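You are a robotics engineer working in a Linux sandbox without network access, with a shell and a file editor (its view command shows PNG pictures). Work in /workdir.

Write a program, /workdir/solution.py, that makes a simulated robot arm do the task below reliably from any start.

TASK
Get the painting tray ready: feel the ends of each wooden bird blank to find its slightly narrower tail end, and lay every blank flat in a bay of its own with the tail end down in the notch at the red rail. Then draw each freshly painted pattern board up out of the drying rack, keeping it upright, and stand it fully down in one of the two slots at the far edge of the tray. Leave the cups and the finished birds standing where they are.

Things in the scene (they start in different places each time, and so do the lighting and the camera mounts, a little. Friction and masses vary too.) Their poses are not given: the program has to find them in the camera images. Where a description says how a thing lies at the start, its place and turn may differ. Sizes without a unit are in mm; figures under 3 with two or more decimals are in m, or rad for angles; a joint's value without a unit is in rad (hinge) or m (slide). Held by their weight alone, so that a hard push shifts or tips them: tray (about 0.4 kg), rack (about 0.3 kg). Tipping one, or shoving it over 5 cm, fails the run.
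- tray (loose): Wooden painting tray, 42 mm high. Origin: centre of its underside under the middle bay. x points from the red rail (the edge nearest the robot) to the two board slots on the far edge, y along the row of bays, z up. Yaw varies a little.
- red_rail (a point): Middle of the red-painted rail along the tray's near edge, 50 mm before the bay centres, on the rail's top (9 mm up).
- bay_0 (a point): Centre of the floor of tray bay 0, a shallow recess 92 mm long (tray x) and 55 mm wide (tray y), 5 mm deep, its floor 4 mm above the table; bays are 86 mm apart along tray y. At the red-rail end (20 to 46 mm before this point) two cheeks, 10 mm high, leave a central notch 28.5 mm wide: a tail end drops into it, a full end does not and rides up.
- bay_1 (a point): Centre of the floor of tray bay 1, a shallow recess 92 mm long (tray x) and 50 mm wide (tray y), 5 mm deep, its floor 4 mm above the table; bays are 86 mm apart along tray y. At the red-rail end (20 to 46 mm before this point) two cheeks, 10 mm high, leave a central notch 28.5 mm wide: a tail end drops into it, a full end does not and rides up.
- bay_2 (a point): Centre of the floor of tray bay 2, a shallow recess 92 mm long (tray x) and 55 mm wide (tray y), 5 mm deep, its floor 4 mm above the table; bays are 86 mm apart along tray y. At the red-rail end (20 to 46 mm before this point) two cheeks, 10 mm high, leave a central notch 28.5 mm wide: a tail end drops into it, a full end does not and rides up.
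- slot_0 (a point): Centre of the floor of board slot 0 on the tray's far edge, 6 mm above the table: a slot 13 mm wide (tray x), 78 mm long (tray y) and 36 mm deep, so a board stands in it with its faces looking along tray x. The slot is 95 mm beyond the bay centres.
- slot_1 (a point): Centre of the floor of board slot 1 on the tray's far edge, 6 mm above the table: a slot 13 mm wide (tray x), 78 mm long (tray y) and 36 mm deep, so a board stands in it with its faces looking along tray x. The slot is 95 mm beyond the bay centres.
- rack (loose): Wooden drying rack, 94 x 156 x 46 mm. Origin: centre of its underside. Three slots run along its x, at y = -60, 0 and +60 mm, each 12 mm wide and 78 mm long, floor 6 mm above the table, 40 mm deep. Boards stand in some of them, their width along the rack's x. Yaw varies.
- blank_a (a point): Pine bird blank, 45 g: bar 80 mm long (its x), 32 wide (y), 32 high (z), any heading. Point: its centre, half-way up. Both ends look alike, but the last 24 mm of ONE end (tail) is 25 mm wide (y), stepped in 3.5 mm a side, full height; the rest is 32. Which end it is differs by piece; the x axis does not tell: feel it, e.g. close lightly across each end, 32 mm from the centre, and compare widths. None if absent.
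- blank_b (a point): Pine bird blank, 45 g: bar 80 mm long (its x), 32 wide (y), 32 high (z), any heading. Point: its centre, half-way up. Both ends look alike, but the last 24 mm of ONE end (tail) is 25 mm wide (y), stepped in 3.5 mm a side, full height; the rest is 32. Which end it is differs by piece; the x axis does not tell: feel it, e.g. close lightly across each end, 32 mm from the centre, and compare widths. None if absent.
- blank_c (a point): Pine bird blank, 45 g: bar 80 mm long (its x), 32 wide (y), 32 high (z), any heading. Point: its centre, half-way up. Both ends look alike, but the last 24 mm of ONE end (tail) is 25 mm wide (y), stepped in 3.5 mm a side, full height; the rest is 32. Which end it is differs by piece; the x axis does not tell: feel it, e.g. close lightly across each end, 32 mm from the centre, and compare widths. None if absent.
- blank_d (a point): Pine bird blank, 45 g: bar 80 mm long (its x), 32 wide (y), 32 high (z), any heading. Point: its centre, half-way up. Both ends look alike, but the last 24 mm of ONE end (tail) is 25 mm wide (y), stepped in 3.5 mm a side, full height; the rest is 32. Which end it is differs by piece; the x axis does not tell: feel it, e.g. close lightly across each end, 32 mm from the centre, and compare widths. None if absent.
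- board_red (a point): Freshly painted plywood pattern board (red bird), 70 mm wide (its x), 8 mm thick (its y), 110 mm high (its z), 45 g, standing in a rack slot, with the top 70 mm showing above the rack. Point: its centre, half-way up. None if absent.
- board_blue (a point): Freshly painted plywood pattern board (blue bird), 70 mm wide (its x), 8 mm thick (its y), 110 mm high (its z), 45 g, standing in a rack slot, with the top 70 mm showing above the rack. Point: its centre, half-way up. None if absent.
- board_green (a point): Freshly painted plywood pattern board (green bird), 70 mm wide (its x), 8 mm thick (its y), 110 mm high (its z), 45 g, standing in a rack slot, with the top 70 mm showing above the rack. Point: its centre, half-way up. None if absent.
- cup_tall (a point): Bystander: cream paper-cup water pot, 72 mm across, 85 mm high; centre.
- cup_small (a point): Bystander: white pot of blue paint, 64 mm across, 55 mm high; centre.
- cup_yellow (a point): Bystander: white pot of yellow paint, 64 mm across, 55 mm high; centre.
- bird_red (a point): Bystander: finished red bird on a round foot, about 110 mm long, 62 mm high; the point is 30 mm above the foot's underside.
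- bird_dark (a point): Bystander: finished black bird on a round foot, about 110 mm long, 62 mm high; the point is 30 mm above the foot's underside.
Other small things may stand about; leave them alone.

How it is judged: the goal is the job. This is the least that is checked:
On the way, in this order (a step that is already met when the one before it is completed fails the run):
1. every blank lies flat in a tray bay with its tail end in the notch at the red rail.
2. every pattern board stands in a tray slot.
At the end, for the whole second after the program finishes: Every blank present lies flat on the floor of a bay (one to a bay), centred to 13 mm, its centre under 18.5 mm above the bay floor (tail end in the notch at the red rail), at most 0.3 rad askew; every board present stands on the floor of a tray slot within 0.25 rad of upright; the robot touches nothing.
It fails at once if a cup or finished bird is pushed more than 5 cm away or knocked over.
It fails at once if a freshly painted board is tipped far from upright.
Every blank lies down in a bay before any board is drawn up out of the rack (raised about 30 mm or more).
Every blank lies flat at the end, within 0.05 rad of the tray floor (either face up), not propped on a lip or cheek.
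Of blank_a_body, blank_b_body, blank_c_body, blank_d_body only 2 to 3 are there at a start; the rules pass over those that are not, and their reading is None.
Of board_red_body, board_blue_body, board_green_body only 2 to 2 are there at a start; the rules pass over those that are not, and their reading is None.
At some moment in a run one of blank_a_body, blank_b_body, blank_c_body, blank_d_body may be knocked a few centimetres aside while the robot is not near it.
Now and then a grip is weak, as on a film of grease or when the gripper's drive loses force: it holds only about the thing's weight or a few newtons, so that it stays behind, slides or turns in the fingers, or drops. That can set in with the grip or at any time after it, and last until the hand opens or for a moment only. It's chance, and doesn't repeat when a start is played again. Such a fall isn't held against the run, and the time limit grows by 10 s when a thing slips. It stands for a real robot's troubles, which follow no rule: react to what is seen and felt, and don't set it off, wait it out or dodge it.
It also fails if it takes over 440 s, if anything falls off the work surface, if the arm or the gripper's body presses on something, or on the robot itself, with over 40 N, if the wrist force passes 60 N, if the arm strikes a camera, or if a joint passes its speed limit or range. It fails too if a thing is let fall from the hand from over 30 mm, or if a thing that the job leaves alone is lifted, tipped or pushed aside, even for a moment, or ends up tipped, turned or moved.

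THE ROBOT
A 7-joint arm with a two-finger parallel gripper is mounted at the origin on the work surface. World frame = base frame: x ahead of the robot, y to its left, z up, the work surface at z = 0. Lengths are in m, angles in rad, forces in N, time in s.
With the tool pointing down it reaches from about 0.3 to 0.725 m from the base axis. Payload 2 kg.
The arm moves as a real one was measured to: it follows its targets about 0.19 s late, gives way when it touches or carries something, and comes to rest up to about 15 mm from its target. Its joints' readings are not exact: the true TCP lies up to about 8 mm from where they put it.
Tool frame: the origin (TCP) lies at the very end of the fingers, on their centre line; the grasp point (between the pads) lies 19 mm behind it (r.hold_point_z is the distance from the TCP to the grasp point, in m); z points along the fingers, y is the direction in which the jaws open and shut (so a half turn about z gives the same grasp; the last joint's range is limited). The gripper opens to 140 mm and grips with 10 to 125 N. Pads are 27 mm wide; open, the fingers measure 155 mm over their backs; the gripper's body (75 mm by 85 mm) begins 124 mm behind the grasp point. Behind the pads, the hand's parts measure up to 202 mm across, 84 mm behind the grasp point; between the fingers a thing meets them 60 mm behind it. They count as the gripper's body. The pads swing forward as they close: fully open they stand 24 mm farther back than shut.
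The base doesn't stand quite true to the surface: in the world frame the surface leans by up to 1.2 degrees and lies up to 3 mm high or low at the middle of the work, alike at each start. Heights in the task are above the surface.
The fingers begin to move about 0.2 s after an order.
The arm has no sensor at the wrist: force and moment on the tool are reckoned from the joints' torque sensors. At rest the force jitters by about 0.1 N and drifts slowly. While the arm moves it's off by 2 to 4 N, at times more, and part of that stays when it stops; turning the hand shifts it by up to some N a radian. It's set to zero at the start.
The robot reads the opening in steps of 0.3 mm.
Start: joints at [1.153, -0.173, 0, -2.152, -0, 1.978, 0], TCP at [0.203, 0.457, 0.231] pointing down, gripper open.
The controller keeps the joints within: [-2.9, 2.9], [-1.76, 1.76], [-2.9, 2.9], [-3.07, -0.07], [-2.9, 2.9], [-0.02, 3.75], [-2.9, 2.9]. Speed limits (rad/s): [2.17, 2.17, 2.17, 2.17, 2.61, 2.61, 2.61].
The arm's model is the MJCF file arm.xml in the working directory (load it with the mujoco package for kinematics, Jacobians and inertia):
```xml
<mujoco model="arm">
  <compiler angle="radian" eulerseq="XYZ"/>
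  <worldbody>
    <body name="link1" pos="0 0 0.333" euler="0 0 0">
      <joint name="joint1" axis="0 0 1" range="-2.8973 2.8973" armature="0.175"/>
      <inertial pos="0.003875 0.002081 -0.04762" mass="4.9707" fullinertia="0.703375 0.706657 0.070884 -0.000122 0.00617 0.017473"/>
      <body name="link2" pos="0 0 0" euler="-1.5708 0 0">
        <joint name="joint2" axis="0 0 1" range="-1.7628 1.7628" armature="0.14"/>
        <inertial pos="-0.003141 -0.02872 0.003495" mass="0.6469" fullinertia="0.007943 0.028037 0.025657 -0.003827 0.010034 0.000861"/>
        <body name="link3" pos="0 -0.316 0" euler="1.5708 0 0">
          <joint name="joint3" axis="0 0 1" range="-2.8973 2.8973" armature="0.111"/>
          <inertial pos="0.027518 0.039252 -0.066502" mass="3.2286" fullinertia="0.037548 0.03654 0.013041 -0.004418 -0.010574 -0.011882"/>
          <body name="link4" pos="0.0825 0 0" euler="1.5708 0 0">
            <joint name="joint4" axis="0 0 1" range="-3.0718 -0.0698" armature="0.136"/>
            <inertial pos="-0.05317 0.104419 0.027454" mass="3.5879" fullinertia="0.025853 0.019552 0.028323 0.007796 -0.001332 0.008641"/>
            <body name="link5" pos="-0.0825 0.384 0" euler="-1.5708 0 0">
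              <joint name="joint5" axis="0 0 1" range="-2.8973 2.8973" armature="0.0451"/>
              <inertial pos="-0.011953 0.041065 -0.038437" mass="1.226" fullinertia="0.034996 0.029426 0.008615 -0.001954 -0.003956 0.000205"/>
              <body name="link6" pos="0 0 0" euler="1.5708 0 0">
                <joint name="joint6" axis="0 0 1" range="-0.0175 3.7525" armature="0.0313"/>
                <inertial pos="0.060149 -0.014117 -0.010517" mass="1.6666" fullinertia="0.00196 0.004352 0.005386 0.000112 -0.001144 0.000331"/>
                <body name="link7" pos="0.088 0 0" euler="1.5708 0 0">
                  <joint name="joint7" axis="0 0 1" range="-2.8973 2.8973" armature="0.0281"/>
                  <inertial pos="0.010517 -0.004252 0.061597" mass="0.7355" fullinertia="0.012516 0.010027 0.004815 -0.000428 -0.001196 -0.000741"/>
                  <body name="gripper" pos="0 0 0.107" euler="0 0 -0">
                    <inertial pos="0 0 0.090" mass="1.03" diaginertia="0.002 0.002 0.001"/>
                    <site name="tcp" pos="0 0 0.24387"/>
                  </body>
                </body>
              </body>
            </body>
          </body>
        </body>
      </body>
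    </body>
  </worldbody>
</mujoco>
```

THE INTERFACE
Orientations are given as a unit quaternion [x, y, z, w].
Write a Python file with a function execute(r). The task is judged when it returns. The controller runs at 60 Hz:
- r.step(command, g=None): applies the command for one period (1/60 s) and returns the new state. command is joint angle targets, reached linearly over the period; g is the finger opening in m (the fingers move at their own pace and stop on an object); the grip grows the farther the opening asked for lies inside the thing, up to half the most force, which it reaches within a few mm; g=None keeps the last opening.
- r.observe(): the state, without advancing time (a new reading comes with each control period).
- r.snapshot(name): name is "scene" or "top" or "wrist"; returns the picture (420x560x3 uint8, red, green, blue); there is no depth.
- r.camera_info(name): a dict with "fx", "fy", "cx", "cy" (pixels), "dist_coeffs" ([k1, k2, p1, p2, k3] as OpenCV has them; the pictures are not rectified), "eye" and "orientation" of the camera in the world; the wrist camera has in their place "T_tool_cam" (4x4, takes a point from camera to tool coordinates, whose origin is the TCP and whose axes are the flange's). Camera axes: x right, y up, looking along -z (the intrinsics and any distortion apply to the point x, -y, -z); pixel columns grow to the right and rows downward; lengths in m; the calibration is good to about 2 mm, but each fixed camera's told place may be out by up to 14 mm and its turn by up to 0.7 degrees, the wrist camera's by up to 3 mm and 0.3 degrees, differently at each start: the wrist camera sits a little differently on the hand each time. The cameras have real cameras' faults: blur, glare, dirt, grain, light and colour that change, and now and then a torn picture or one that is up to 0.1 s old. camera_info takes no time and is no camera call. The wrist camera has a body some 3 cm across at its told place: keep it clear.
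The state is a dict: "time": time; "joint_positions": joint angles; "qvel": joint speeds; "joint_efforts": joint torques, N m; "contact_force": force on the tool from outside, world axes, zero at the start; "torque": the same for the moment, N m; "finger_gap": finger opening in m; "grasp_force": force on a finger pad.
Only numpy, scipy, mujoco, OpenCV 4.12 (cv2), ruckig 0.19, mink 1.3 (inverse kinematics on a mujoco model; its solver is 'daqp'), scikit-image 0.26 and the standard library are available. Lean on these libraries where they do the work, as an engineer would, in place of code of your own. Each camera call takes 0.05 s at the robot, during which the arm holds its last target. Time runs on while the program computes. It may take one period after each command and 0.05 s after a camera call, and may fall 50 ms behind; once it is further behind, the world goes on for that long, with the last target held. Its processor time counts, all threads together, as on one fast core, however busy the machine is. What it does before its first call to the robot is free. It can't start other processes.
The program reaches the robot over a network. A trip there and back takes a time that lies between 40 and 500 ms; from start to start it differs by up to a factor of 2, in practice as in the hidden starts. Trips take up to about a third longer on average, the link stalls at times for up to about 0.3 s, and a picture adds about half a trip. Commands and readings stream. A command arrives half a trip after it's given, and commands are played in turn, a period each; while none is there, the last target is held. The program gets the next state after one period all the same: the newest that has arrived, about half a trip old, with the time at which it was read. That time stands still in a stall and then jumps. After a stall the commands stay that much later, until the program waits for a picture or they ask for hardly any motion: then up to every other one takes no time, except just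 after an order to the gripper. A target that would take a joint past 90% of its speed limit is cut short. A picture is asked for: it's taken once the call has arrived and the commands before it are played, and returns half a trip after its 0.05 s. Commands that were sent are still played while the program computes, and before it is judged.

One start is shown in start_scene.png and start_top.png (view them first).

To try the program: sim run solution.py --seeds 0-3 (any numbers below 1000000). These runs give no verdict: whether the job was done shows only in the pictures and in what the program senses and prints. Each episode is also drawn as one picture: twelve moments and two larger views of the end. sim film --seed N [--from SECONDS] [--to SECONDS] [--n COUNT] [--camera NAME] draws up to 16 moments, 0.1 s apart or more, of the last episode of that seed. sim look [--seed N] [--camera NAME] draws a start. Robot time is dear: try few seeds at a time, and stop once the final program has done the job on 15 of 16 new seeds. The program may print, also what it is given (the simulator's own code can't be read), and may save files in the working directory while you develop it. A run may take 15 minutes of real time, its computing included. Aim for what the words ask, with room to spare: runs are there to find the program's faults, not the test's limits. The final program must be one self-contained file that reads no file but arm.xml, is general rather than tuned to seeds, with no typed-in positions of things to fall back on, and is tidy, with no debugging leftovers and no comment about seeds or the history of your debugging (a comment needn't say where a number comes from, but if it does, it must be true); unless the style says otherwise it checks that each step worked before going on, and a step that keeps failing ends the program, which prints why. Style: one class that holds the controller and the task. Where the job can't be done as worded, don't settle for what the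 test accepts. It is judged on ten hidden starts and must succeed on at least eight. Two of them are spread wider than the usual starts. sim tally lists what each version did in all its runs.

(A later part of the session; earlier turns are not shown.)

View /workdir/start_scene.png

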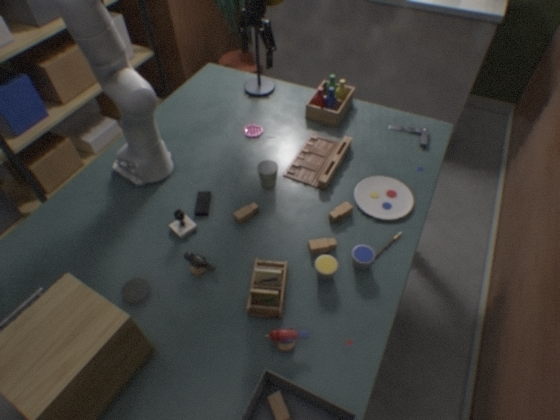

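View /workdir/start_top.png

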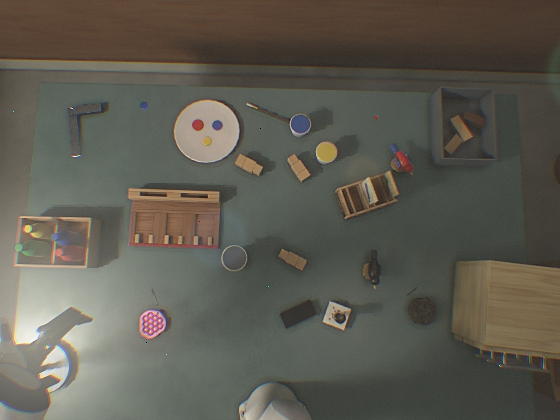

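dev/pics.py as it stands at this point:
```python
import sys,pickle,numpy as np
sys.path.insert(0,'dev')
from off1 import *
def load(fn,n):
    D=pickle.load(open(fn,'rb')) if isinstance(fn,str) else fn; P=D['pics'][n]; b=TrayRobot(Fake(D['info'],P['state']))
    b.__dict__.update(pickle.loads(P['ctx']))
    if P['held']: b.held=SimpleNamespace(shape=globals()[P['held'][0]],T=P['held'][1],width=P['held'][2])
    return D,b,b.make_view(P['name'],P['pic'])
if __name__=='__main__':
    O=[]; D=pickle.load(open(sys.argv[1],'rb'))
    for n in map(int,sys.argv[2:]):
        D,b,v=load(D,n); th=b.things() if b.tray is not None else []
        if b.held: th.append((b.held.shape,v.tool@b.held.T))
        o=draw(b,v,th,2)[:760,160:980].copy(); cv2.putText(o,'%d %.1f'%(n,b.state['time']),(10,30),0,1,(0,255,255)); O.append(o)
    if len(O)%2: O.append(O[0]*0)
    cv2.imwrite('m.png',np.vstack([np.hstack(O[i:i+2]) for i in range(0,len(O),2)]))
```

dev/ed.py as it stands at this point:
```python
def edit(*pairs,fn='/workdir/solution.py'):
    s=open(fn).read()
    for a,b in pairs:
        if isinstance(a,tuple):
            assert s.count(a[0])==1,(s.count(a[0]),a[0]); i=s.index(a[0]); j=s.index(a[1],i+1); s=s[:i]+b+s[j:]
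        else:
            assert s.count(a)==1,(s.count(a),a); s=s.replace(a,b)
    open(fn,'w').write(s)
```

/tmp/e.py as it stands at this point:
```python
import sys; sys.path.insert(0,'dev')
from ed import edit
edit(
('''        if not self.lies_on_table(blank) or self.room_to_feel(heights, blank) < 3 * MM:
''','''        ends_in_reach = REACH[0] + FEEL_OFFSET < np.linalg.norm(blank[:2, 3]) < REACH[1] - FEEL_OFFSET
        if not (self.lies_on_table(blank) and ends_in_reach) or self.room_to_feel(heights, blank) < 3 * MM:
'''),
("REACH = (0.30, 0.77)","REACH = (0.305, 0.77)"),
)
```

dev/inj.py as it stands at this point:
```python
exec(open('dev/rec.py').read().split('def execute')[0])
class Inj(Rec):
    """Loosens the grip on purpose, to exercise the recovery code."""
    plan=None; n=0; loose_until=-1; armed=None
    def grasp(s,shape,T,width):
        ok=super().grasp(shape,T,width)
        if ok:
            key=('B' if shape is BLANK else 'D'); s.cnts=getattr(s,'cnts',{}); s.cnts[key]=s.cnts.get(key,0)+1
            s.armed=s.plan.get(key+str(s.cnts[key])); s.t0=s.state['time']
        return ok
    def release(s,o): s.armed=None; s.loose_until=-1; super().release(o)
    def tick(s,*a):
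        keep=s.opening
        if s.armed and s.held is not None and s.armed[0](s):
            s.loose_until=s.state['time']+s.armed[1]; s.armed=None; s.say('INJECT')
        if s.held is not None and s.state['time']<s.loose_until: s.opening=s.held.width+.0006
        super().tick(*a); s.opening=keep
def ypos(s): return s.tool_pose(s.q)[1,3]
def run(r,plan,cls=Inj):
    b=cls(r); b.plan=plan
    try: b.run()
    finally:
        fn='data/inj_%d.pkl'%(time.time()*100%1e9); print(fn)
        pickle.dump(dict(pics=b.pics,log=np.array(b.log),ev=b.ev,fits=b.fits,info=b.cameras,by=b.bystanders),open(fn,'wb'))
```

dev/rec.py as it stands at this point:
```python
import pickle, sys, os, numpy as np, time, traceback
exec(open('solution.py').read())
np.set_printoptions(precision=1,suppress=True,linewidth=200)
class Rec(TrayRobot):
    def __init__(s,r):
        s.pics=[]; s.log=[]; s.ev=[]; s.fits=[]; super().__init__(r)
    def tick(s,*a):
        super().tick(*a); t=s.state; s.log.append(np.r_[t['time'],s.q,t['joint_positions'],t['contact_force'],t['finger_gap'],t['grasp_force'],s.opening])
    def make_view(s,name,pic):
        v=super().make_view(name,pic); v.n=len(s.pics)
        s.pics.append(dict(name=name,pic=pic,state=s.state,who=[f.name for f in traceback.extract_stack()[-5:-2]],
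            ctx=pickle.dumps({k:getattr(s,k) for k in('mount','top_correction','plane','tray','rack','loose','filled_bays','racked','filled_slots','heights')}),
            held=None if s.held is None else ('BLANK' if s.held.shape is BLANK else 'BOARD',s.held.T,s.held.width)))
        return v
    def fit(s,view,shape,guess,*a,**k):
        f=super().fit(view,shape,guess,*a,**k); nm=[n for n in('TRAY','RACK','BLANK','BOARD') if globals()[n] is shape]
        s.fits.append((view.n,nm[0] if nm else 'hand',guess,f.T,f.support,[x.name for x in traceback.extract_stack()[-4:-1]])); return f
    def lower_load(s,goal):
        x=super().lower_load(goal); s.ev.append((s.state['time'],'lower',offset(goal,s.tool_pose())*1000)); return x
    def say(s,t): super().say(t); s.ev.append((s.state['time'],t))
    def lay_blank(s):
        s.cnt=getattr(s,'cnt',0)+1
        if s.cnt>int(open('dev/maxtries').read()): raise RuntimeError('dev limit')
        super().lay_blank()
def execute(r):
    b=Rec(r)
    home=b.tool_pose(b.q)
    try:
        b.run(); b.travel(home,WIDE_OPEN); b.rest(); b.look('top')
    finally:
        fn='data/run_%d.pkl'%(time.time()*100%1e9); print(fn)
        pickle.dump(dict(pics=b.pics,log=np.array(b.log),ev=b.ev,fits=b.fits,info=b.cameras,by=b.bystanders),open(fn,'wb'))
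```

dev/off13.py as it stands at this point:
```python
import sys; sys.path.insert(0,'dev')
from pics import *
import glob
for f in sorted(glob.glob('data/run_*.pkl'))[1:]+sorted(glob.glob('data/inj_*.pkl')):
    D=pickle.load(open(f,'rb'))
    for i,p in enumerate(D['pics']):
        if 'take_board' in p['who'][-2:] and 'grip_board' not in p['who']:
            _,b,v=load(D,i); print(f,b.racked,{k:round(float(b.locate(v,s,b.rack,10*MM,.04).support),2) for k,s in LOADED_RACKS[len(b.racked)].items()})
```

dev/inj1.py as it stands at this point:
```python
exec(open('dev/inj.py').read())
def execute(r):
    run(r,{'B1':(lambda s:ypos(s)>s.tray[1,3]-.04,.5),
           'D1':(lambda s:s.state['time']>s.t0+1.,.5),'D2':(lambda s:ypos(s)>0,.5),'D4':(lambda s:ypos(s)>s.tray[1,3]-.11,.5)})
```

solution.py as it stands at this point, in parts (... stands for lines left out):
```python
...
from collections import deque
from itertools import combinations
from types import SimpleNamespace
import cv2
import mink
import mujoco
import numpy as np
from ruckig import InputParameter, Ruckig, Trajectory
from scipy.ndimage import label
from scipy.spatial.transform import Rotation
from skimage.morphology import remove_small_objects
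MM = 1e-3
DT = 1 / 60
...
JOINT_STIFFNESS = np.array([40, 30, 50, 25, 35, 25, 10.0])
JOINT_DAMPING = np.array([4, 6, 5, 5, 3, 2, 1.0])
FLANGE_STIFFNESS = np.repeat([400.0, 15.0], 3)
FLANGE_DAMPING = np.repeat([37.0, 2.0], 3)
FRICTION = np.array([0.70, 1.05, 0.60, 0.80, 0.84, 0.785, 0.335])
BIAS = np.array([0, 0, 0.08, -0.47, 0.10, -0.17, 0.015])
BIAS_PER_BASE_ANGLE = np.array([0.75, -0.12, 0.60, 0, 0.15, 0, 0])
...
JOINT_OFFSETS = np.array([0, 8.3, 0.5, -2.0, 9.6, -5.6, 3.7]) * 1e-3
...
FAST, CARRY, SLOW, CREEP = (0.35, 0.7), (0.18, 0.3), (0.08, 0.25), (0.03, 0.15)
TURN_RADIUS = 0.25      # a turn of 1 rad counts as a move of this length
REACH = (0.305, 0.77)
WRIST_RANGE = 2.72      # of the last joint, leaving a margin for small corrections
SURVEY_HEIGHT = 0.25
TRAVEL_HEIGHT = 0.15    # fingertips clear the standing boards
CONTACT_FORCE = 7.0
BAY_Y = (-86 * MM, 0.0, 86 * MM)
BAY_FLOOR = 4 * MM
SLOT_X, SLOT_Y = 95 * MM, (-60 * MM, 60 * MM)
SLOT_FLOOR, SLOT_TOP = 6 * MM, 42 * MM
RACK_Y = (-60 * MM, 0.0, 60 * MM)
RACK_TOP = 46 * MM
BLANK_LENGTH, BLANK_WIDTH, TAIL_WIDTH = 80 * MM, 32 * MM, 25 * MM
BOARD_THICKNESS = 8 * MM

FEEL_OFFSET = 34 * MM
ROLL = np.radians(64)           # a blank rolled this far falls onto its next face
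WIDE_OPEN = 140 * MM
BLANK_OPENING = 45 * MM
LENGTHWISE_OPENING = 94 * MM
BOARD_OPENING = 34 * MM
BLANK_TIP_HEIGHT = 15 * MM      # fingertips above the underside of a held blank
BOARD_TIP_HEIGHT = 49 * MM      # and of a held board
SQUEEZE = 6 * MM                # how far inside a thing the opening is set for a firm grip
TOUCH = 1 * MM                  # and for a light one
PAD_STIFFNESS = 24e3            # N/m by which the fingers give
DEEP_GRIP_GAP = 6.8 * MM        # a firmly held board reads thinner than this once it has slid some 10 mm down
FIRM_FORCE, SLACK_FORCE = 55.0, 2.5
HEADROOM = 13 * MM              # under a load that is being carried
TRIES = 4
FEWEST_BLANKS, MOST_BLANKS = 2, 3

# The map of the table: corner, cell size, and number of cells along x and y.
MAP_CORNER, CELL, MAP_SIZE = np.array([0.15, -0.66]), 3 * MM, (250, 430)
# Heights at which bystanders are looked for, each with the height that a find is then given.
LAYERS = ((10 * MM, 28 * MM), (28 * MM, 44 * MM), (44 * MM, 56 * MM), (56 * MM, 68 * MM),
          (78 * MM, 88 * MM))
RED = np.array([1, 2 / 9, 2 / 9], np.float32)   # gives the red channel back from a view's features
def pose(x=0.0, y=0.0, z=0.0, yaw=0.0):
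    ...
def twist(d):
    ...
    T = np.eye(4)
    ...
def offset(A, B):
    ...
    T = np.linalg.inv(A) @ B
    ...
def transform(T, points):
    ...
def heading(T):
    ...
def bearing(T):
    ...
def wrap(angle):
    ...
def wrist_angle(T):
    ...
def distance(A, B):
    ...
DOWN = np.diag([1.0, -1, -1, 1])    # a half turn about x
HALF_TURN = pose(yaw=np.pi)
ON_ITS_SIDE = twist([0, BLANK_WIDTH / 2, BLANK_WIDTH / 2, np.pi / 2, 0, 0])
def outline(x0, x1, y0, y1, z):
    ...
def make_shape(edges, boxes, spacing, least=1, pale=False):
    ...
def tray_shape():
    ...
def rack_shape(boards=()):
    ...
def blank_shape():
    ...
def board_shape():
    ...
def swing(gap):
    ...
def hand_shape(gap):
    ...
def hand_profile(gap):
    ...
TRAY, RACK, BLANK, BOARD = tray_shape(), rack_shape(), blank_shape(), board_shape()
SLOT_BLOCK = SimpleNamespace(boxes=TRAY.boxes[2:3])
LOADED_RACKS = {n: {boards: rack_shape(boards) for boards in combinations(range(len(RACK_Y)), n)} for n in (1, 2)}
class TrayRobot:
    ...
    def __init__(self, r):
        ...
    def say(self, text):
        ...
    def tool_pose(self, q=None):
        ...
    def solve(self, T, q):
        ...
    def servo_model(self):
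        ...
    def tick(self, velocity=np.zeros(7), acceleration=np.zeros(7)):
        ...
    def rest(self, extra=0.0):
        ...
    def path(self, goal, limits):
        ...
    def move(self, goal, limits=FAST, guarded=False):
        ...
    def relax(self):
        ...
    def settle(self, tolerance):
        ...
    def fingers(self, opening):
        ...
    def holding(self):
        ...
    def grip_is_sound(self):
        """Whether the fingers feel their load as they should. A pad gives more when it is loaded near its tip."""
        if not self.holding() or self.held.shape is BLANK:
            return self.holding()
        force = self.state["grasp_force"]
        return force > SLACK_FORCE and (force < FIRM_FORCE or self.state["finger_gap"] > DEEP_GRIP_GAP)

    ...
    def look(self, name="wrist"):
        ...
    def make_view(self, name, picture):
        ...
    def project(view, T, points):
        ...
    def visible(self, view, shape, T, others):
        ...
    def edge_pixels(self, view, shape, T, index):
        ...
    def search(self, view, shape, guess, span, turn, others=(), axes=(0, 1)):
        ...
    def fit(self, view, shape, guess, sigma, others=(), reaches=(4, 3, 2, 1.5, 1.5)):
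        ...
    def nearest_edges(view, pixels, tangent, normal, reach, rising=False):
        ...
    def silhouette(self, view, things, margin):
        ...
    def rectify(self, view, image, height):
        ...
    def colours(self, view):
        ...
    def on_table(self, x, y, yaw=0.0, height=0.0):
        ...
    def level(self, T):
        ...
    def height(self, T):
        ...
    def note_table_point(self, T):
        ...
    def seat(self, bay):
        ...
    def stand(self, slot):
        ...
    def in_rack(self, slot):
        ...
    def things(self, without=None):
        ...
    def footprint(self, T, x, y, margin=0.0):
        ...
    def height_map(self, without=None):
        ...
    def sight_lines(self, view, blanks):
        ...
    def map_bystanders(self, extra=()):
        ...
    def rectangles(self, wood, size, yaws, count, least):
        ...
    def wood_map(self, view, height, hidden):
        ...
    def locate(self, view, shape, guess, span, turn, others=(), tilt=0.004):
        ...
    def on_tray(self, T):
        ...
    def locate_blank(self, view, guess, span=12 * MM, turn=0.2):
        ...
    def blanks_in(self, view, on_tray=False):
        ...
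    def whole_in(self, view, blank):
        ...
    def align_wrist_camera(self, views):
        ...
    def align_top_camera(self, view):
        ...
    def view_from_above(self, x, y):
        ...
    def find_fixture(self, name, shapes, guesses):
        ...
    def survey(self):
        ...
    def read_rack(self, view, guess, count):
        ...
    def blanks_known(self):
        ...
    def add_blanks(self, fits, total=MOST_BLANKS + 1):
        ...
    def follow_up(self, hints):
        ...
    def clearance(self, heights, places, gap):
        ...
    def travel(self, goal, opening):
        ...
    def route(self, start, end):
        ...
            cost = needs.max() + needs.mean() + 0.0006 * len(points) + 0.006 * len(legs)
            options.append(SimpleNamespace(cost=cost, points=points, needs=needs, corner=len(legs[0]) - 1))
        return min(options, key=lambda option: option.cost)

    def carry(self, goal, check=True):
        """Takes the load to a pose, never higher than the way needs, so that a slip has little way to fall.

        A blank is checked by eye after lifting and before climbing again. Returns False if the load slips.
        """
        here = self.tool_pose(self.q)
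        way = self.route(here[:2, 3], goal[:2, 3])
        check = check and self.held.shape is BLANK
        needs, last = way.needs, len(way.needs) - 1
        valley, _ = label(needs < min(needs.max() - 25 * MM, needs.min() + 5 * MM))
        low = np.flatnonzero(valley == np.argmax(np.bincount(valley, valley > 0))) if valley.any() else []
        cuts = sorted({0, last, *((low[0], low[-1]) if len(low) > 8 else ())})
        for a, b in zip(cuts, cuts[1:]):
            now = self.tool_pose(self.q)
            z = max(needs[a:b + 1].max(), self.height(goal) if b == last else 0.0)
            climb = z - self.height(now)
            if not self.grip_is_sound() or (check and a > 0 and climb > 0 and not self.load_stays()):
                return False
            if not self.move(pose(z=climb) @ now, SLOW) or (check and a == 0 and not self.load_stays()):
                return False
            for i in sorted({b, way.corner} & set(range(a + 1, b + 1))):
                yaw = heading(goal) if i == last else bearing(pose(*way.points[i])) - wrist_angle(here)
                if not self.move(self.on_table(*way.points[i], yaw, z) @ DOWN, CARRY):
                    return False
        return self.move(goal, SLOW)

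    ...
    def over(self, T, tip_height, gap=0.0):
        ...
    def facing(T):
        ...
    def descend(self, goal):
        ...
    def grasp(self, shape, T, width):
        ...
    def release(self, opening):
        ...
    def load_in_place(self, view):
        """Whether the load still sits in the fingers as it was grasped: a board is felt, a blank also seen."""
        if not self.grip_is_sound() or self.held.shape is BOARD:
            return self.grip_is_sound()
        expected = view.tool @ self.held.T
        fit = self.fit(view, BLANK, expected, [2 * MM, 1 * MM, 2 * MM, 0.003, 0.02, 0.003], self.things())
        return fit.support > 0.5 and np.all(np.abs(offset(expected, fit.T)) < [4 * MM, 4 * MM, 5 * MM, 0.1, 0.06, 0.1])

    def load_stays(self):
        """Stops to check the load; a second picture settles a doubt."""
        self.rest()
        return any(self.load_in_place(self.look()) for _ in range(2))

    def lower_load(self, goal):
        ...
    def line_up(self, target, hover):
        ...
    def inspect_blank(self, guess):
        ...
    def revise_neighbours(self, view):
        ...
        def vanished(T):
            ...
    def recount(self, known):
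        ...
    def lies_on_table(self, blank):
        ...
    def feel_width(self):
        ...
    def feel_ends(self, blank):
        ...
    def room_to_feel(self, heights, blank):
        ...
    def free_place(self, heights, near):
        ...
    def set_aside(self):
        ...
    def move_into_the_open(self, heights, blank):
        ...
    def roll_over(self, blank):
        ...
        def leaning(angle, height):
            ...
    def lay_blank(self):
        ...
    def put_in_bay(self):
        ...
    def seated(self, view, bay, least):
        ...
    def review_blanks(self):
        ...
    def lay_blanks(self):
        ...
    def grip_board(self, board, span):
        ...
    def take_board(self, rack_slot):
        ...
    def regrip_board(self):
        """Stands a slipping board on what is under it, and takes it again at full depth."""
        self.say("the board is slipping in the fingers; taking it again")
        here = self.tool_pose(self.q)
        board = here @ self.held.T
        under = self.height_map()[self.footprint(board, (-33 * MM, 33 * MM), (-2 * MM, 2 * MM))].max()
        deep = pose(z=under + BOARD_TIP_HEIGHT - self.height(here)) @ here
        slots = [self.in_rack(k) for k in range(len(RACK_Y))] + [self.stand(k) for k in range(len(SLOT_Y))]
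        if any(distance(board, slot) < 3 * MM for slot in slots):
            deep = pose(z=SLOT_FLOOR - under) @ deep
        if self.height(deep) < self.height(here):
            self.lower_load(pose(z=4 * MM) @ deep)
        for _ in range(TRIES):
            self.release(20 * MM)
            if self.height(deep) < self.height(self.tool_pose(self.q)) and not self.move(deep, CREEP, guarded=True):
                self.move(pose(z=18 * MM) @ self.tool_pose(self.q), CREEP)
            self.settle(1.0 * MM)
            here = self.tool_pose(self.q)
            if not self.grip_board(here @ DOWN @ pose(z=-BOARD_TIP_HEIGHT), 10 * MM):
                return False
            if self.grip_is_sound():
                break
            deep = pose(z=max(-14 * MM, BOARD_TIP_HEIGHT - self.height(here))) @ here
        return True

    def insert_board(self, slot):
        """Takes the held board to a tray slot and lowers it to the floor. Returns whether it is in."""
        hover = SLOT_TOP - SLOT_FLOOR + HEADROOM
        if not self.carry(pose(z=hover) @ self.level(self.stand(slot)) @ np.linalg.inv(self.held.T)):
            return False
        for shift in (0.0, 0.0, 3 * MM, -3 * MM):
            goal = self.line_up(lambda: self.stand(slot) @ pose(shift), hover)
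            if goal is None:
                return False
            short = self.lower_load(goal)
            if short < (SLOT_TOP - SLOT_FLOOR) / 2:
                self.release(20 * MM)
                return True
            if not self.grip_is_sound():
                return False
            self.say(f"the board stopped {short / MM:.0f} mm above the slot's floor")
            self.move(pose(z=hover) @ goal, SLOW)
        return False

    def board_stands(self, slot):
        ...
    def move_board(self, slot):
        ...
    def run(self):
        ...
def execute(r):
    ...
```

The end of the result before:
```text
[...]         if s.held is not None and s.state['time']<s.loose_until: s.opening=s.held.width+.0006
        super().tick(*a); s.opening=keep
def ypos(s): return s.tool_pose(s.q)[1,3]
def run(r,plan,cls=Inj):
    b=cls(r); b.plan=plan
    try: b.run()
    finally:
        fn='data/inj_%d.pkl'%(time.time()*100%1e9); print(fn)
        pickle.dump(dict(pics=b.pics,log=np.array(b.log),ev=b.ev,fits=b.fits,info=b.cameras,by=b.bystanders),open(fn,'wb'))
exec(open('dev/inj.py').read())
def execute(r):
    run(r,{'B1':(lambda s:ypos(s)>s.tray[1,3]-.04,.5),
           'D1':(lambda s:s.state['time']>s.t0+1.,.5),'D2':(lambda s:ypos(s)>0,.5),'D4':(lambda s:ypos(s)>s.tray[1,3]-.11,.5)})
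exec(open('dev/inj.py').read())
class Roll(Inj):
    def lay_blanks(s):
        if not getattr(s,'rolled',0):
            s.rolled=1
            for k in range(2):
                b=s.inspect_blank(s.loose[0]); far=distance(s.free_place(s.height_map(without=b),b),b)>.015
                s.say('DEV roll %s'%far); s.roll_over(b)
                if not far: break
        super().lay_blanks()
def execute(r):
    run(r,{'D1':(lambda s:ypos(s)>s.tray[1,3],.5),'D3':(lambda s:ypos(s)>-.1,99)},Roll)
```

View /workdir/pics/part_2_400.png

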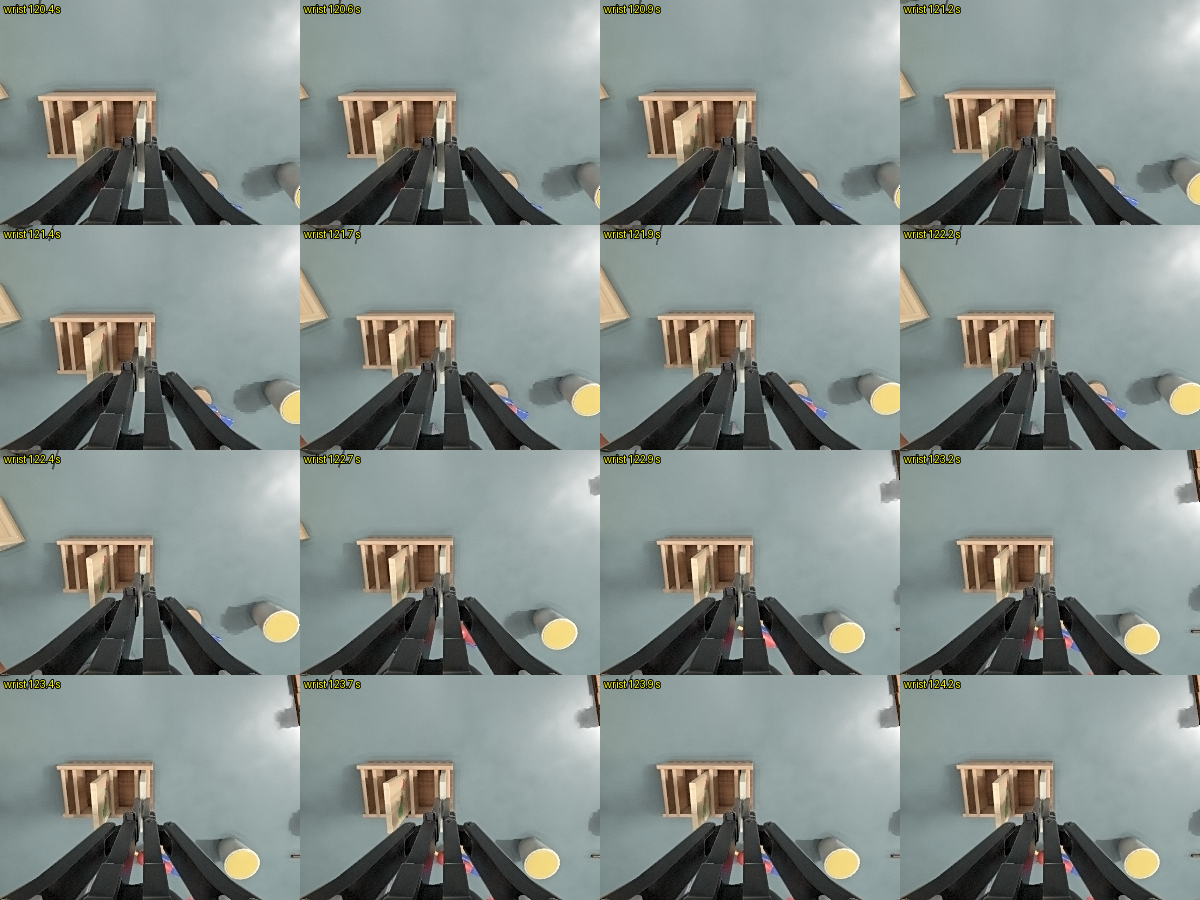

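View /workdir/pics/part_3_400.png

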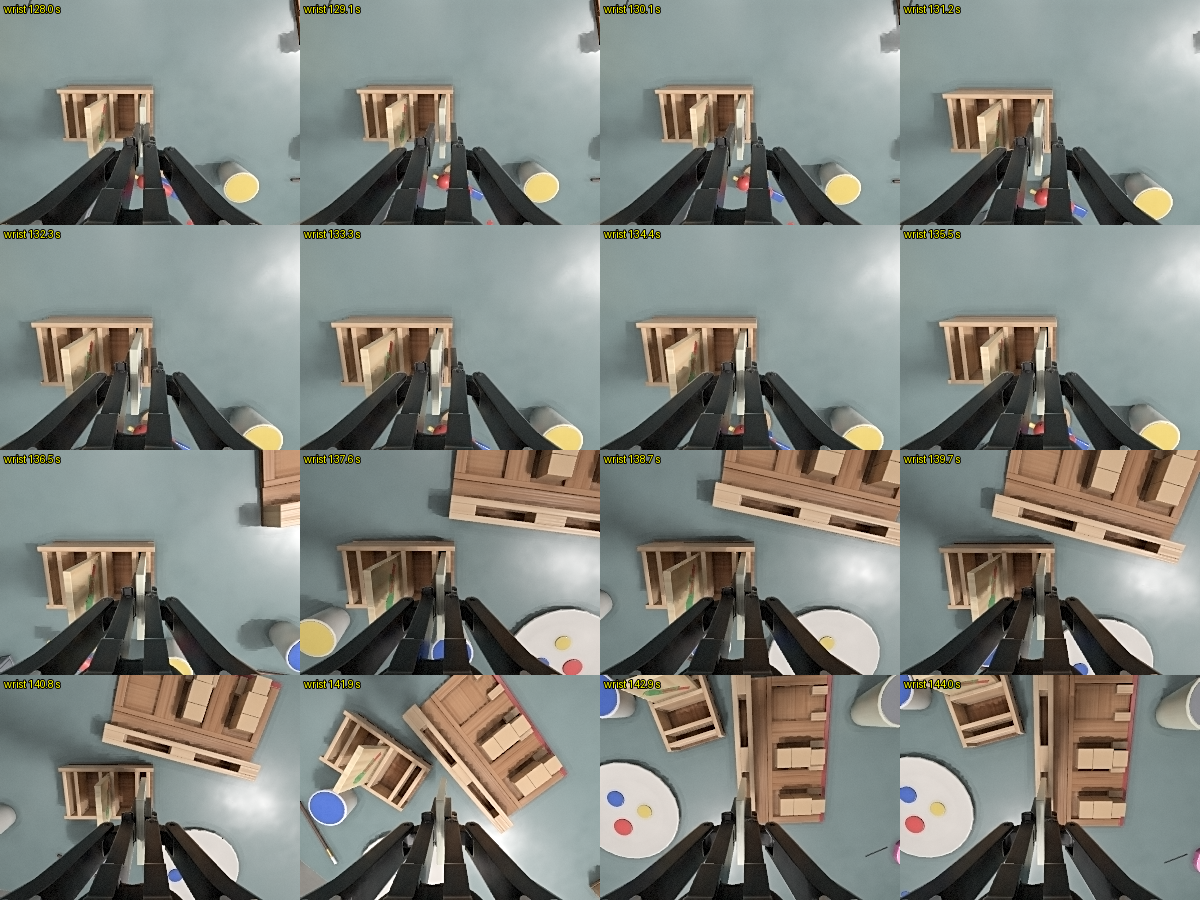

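```bash
cd /workdir && cat > dev/slipdata.py <<'E'
exec(open('dev/rec.py').read().split('def execute')[0])
def execute(r):
    b=Rec(r); b.survey(); tags=[]
    for k in sorted(b.racked):
        keep=set(b.racked)
        if not b.take_board(k): continue
        b.racked=keep; H=b.held; T=b.tool_pose(b.q); b.look(); tags.append((len(b.pics)-1,0))
        for dz in (8,15,30,53):
            b.held=None; b.fingers(.013); b.move(pose(z=dz*MM)@T,SLOW); b.fingers(.002); b.held=H; b.look(); tags.append((len(b.pics)-1,dz))
            print(dz,b.state['finger_gap'],b.state['grasp_force'])
        b.release(.02)
    fn='data/slip_%d.pkl'%(time.time()*100%1e9); print(fn)
    pickle.dump(dict(pics=b.pics,log=np.array(b.log),ev=b.ev,fits=b.fits,info=b.cameras,tags=tags),open(fn,'wb'))
E
sim run dev/slipdata.py --seeds 0,28,400 | grep -v drawn
cat > dev/off15.py <<'E'
import sys,time; sys.path.insert(0,'dev')
from pics import *
import glob
def cases():
    for f in sorted(glob.glob('data/slip_*.pkl')):
        D=pickle.load(open(f,'rb'))
        for i,dz in D['tags']: yield f,i,dz,*load(D,i)[1:]
    for f in sorted(glob.glob('data/run_*.pkl'))[1:]:
        D=pickle.load(open(f,'rb'))
        for i,p in enumerate(D['pics']):
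            if p['held'] and p['held'][0]=='BOARD': yield f,i,0,*load(D,i)[1:]
if __name__=='__main__':
    O=[]
    for f,i,dz,b,v in cases():
        im=v.rgb[...,::-1].clip(0,255).astype('u1').copy(); T=v.tool@b.held.T@pose(z=-dz*MM)
        for p in b.project(v,T,np.array([[x,y,z] for x in(-35,35) for y in(-4,4) for z in(0,110)])*MM): cv2.circle(im,tuple(p.round().astype(int).tolist()),1,(0,0,255),-1)
        o=im[130:400,220:310].copy(); cv2.putText(o,str(dz),(0,15),0,.5,(0,255,255)); O.append(o)
    O=O[:100]+[O[0]*0]*(-len(O[:100])%20)
    cv2.imwrite('m.png',np.vstack([np.hstack(O[i:i+20]) for i in range(0,len(O),20)])); print(b.held.T.round(3),b.mount.round(3))
E
python dev/off15.py
```

View /workdir/m.png

```text
seed 0: ran (63.08 s, 3.1 s of it while the program computed)
  peaks (forces smoothed over 0.04 s; joint_speed as a share of its limit): {'wrist_N': 2.77, 'joint_speed': 0.55}
  printed:
      12.8 s  found the tray, the rack with boards in slots [1, 2], and 3 blanks
    8 0.006889999999999999 60.80354332923889
    15 0.006625 62.101253271102905
    30 0.007685 7.590030133724213
    53 0.00424 56.47821128368378
    8 0.006889999999999999 60.64182758331299
    15 0.006625 61.11488699913025
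    30 0.00583 61.82387709617615
    53 0.00424 56.37850821018219
    data/slip_922681413.pkl
seed 28: ran (58.53 s, 3.23 s of it while the program computed)
  peaks (forces smoothed over 0.04 s; joint_speed as a share of its limit): {'wrist_N': 2.9, 'joint_speed': 0.54}
  printed:
      11.8 s  found the tray, the rack with boards in slots [0, 1], and 3 blanks
    8 0.006889999999999999 60.645225048065186
    15 0.006625 61.08886957168579
    30 0.00583 61.8765127658844
    53 0.00424 56.99125349521637
    8 0.006889999999999999 60.639792680740356
    15 0.006625 61.598228216171265
    30 0.00583 62.34854221343994
    53 0.00424 57.2294944524765
    data/slip_922681765.pkl
seed 400: ran (70.98 s, 3.52 s of it while the program computed)
  peaks (forces smoothed over 0.04 s; joint_speed as a share of its limit): {'wrist_N': 2.51, 'joint_speed': 0.53}
  printed:
      14.2 s  found the tray, the rack with boards in slots [1, 2], and 2 blanks
    8 0.006889999999999999 60.641294717788696
    15 0.006625 61.03717088699341
    30 0.00583 61.997201442718506
    53 0.00424 56.60832345485687
    8 0.006889999999999999 60.6454861164093
    15 0.006625 61.1737596988678
    30 0.00583 62.17169165611267
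    53 0.00424 57.15087175369263
    data/slip_922682353.pkl
3 run
[[ 1.    0.    0.   -0.  ]
 [ 0.   -1.    0.    0.  ]
 [ 0.    0.   -1.    0.05]
 [ 0.    0.    0.    1.  ]] [[ 0.    0.97  0.24 -0.08]
 [-1.    0.   -0.   -0.01]
 [-0.   -0.24  0.97 -0.22]
 [ 0.    0.    0.    1.  ]]
```

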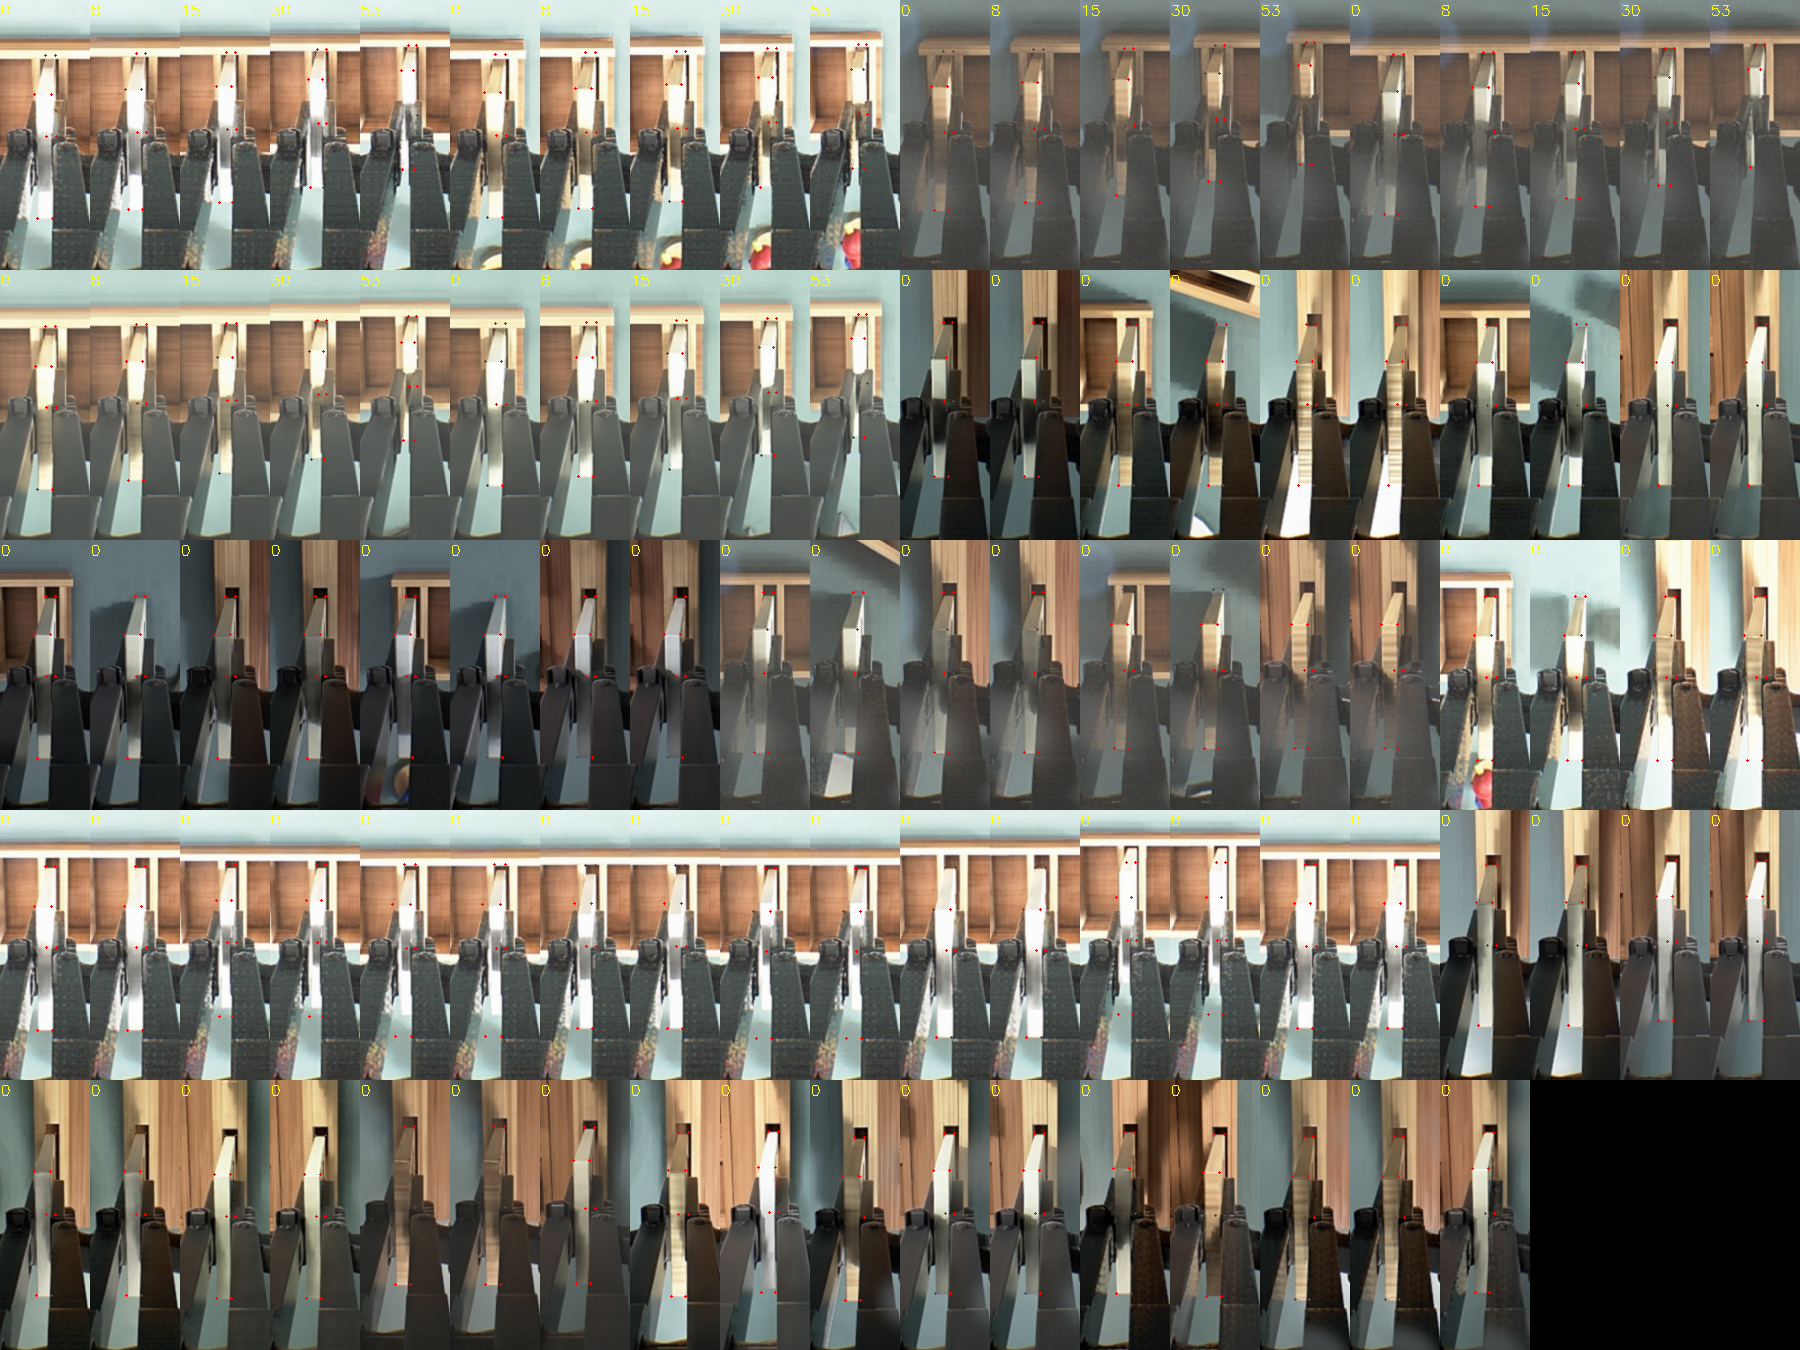

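```bash
cd /workdir && cat > dev/off16.py <<'E'
import sys; sys.path.insert(0,'dev')
from off15 import *
import matplotlib
E
cat > dev/off16.py <<'E'
import sys; sys.path.insert(0,'dev')
from off15 import *
def prof(b,v):
    T=v.tool@b.held.T; S=np.arange(-5,62)*MM; out=[]
    for end in(-1,1):
        def col(dx):
            P=np.array([[(end*35+dx)*MM,y*MM,.110-s] for s in S for y in(-2,-1,0,1,2)])
            return cv2.remap(v.features,b.project(v,T,P).reshape(len(S),5,2).astype('f4'),None,cv2.INTER_LINEAR).mean(1)
        c=np.array([np.linalg.norm(col(o-.8)-col(o+.8),axis=1) for o in(-1,0,1)]); out.append(c)
    return S,np.array(out)
O=[]
for f,i,dz,b,v in cases():
    if '922382950' in f or '922291365' in f: continue
    S,c=prof(b,v); sc=(c/(c+.1)).sum(0).max(0); k=S<.007; m=S>.012
    print(f[-13:-4],i,dz,'in %.2f out %.2f at %d'%(sc[k].max(),sc[m].max(),S[m][sc[m].argmax()]*1000), 'ratio %.2f'%(sc[m].max()/sc[k].max()))
E
python dev/off16.py | awk '{print $3,$1,$2,$5,$7,$9,$11}' | sort -n -k1,1 -k7,7 | column -c 200
```

```text
bash: column: command not found
```

```bash
cd /workdir && python dev/off16.py | awk '{print $3,$1,$2,$5,$7,$9,$11}' | sort -n -k1,1 -k7,7 | paste - - -
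```

```text
0 922499917 27 1.22 0.35 54 0.29	0 922499917 28 1.25 0.36 31 0.29	0 922343777 37 1.18 0.36 29 0.31
0 922542606 30 1.19 0.37 20 0.31	0 922542606 29 1.18 0.39 28 0.33	0 922543173 28 1.42 0.48 45 0.34
0 922343777 38 1.20 0.42 30 0.35	0 922499789 22 1.44 0.51 43 0.35	0 922511343 35 1.36 0.47 46 0.35
0 922374016 35 1.38 0.50 25 0.36	0 922499789 21 1.42 0.54 36 0.38	0 922499917 23 1.53 0.58 36 0.38
0 922499917 22 1.54 0.60 37 0.39	0 922544029 33 1.37 0.53 41 0.39	0 922375649 34 1.50 0.60 47 0.40
0 922374016 34 1.37 0.57 23 0.41	0 922499789 27 1.22 0.50 57 0.41	0 922374016 33 1.67 0.73 17 0.44
0 922374016 26 1.68 0.79 16 0.47	0 922511343 30 1.52 0.71 22 0.47	0 922499789 26 1.21 0.59 53 0.48
0 922511343 31 1.51 0.73 21 0.49	0 922544029 28 1.39 0.70 14 0.50	0 922682353 7 1.47 0.74 48 0.50
0 922544029 29 1.39 0.71 58 0.51	0 922681765 14 1.52 0.77 28 0.51	0 922375649 27 1.50 0.78 28 0.52
0 922375649 37 1.15 0.60 60 0.52	0 922374016 32 1.74 0.92 20 0.53	0 922375649 28 1.62 0.85 24 0.53
0 922541443 20 1.46 0.78 40 0.53	0 922682353 14 1.32 0.71 16 0.54	0 922375649 36 1.14 0.63 60 0.56
0 922681765 7 1.53 0.86 54 0.56	0 922343777 28 1.62 0.92 28 0.57	0 922343777 35 1.60 0.91 30 0.57
0 922543173 24 1.53 0.88 57 0.57	0 922374016 25 1.66 0.96 20 0.58	0 922542606 25 1.46 0.85 36 0.58
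0 922541443 24 0.83 0.49 42 0.59	0 922681413 14 1.44 0.87 49 0.60	0 922375649 35 1.63 1.01 20 0.62
0 922375649 29 1.25 0.80 44 0.64	0 922375649 30 1.26 0.81 41 0.64	0 922343777 36 1.64 1.07 29 0.66
0 922374016 27 1.42 0.98 33 0.69	0 922374016 28 1.42 1.01 33 0.71	0 922343777 29 1.65 1.19 27 0.72
0 922343777 30 1.40 1.06 17 0.76	0 922343777 31 1.36 1.06 17 0.78	0 922681413 7 1.00 0.99 56 0.99
8 922682353 8 1.42 0.77 13 0.54	8 922682353 15 1.24 0.76 13 0.61	8 922681765 8 1.48 0.93 13 0.63
8 922681765 15 1.37 0.89 13 0.65	8 922681413 15 1.38 0.95 43 0.69	8 922681413 8 1.09 0.95 44 0.87
15 922681765 9 0.64 1.49 15 2.35	15 922681765 16 0.61 1.45 15 2.39	15 922681413 16 0.57 1.41 14 2.49
15 922681413 9 0.41 1.09 13 2.67	15 922682353 9 0.36 1.41 13 3.92	15 922682353 16 0.08 1.25 13 14.81
30 922681413 17 0.76 1.34 28 1.77	30 922681765 17 0.68 1.39 32 2.05	30 922681765 10 0.67 1.46 31 2.18
30 922681413 10 0.47 1.11 28 2.35	30 922682353 10 0.52 1.38 29 2.65	30 922682353 17 0.11 1.22 29 10.71
53 922681765 18 1.00 1.33 53 1.33	53 922681413 18 0.86 1.20 53 1.39	53 922682353 11 0.77 1.16 52 1.51
53 922681413 11 0.48 0.89 52 1.83	53 922681765 11 0.52 1.36 53 2.63	53 922682353 18 0.23 1.02 53 4.48
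```

```bash
cd /workdir && cat > /tmp/e.py <<'E'
import sys; sys.path.insert(0,'dev')
from ed import edit
edit(
(("DEEP_GRIP_GAP = ","HEADROOM = "),"""DEEP_GRIP_STIFFNESS = 68e3      # they give more than this on a board that has slid some 10 mm down
SLACK_FORCE = 6.5               # a grip weaker than this is not trusted with a board
"""),
("BOARD_THICKNESS = 8 * MM","BOARD_WIDTH, BOARD_THICKNESS, BOARD_HEIGHT = 70 * MM, 8 * MM, 110 * MM"),
('''        force = self.state["grasp_force"]
        return force > SLACK_FORCE and (force < FIRM_FORCE or self.state["finger_gap"] > DEEP_GRIP_GAP)
''','''        force, gap = self.state["grasp_force"], self.state["finger_gap"]
        return force > SLACK_FORCE and gap > BOARD_THICKNESS - 0.35 * MM - force / DEEP_GRIP_STIFFNESS
'''),
('''        """Whether the load still sits in the fingers as it was grasped: a board is felt, a blank also seen."""
        if not self.grip_is_sound() or self.held.shape is BOARD:
            return self.grip_is_sound()
        expected = view.tool @ self.held.T
''','''        """Whether the load is felt and seen to sit in the fingers as it was grasped."""
        if not self.grip_is_sound():
            return False
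        expected = view.tool @ self.held.T
        if self.held.shape is BOARD:
            return not self.board_has_slid(view, expected)
'''),
('''    def load_stays(self):''','''    def board_has_slid(self, view, board):
        """Whether the two ends of a held board's top show more clearly lower down than where they belong."""
        slides = np.arange(-5, 62) * MM

        def colour(x):
            """Mean colour across the board's top at a place along it, for each slide."""
            points = np.array([(x, y * MM, BOARD_HEIGHT - slide) for slide in slides for y in range(-2, 3)])
            pixels = self.project(view, board, points).reshape(len(slides), -1, 2).astype(np.float32)
            return cv2.remap(view.features, pixels, None, cv2.INTER_LINEAR).mean(1)

        ends = np.add.outer([-MM, 0, MM], [-BOARD_WIDTH / 2, BOARD_WIDTH / 2])
        contrast = np.linalg.norm([[colour(x - 0.8 * MM) - colour(x + 0.8 * MM) for x in pair] for pair in ends], axis=3)
        score = (contrast / (contrast + 0.1)).sum(1).max(0)
        return score[slides > 11.5 * MM].max() > 1.15 * score[slides < 6.5 * MM].max()

    def load_stays(self):'''),
("A blank is checked by eye after lifting and before climbing again. Returns False if the load slips.",
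 "The load is checked before and after each climb, where it may stay behind. Returns False if it slips."),
("        check = check and self.held.shape is BLANK\n",""),
('''            if not self.grip_is_sound() or (check and a > 0 and climb > 0 and not self.load_stays()):
                return False
            if not self.move(pose(z=climb) @ now, SLOW) or (check and a == 0 and not self.load_stays()):
                return False
''','''            watched = check and climb > 0
            if not self.grip_is_sound() or (watched and a > 0 and not self.load_stays()):
                return False
            if not self.move(pose(z=climb) @ now, SLOW) or (watched and not self.load_stays()):
                return False
'''),
("        if any(distance(board, slot) < 3 * MM for slot in slots):","        if any(np.all(np.abs(offset(slot, board)[:2]) < [6 * MM, 3 * MM]) for slot in slots):"),
('''        if not self.carry(pose(z=hover) @ self.level(self.stand(slot)) @ np.linalg.inv(self.held.T)):
            return False
''','''        above = pose(z=hover) @ self.level(self.stand(slot)) @ np.linalg.inv(self.held.T)
        if not (self.carry(above) or self.load_stays() and self.carry(above)):     # a grip may recover in time
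            return False
'''),
('''        contrast = np.linalg.norm([[colour(x - 0.8 * MM) - colour(x + 0.8 * MM) for x in pair] for pair in ends], axis=3)
''','''        steps = [[colour(x - 0.8 * MM) - colour(x + 0.8 * MM) for x in pair] for pair in ends]
        contrast = np.linalg.norm(steps, axis=3)
'''),
)
E
python /tmp/e.py; awk 'length>120' solution.py
cat > dev/off17.py <<'E'
import sys; sys.path.insert(0,'dev')
from off15 import *
import collections
C=collections.Counter()
for f,i,dz,b,v in cases():
    if '922382950' in f or '922291365' in f: continue
    C[dz,bool(b.board_has_slid(v,v.tool@b.held.T)),bool(b.grip_is_sound())]+=1
print(sorted(C.items()))
for f in sorted(glob.glob('data/run_*.pkl'))[2:]:
    if '922382950' in f: continue
    L=pickle.load(open(f,'rb'))['log']; k=L[:,20].round(4)==.002
    for a,e in np.flatnonzero(np.diff(np.r_[0,k,0])).reshape(-1,2):
        S=L[a+80:e]; print('%.2f/%.0f'%((S[:,18]-(.00765-S[:,19]/68e3)).min()*1000,S[:,19].min()),end=' ')
E
python dev/off17.py
cat > dev/inj3.py <<'E'
exec(open('dev/inj.py').read())
class Blind(Inj):
    def lay_blanks(s): pass
    def grip_is_sound(s): return s.holding()
def execute(r):
    run(r,{'D1':(lambda s:True,1.3),'D2':(lambda s:ypos(s)>s.rack[1,3]+.28,.5),'D4':(lambda s:True,99)},Blind)
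E
sim run dev/inj3.py --seeds 400,0
```

```text
[((0, False, True), 51), ((8, False, True), 6), ((15, True, False), 6), ((30, True, False), 5), ((30, True, True), 1), ((53, True, False), 6)]
0.40/61 0.40/61 0.40/61 0.40/61 0.40/61 0.40/61 0.40/61 0.40/61 0.66/61 0.66/61 0.40/61 0.40/61 0.40/61 0.31/3 0.40/61 0.40/61 0.40/61 0.45/10 0.40/61 0.40/61 seed 400: ran (90.51 s, 4.08 s of it while the program computed)
  peaks (forces smoothed over 0.04 s; joint_speed as a share of its limit): {'wrist_N': 4.87, 'joint_speed': 0.54}
  printed:
      14.2 s  found the tray, the rack with boards in slots [1, 2], and 2 blanks
      27.3 s  INJECT
      33.0 s  the board has stayed behind in the rack
      47.2 s  INJECT
      54.9 s  stood a board in slot 1
      88.8 s  stood a board in slot 0
      88.8 s  the tray is ready
    data/inj_922700193.pkl
seed 0: ran (119.69 s, 4.13 s of it while the program computed)
  peaks (forces smoothed over 0.04 s; joint_speed as a share of its limit): {'wrist_N': 16.68, 'joint_speed': 0.55}
  printed:
      12.8 s  found the tray, the rack with boards in slots [1, 2], and 3 blanks
      24.5 s  INJECT
      29.8 s  the board is slipping in the fingers; taking it again
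      48.7 s  INJECT
      57.0 s  the board is slipping in the fingers; taking it again
      76.9 s  the board is slipping in the fingers; taking it again
      89.0 s  INJECT
      93.6 s  the board is slipping in the fingers; taking it again
     103.8 s  the board is slipping in the fingers; taking it again
     118.0 s  stopped: the tray cannot be made out from above its place
    data/inj_922704810.pkl
seed 0 drawn, picture: /workdir/pics/film_38_0.png
seed 400 drawn, picture: /workdir/pics/film_38_400.png
2 run
```

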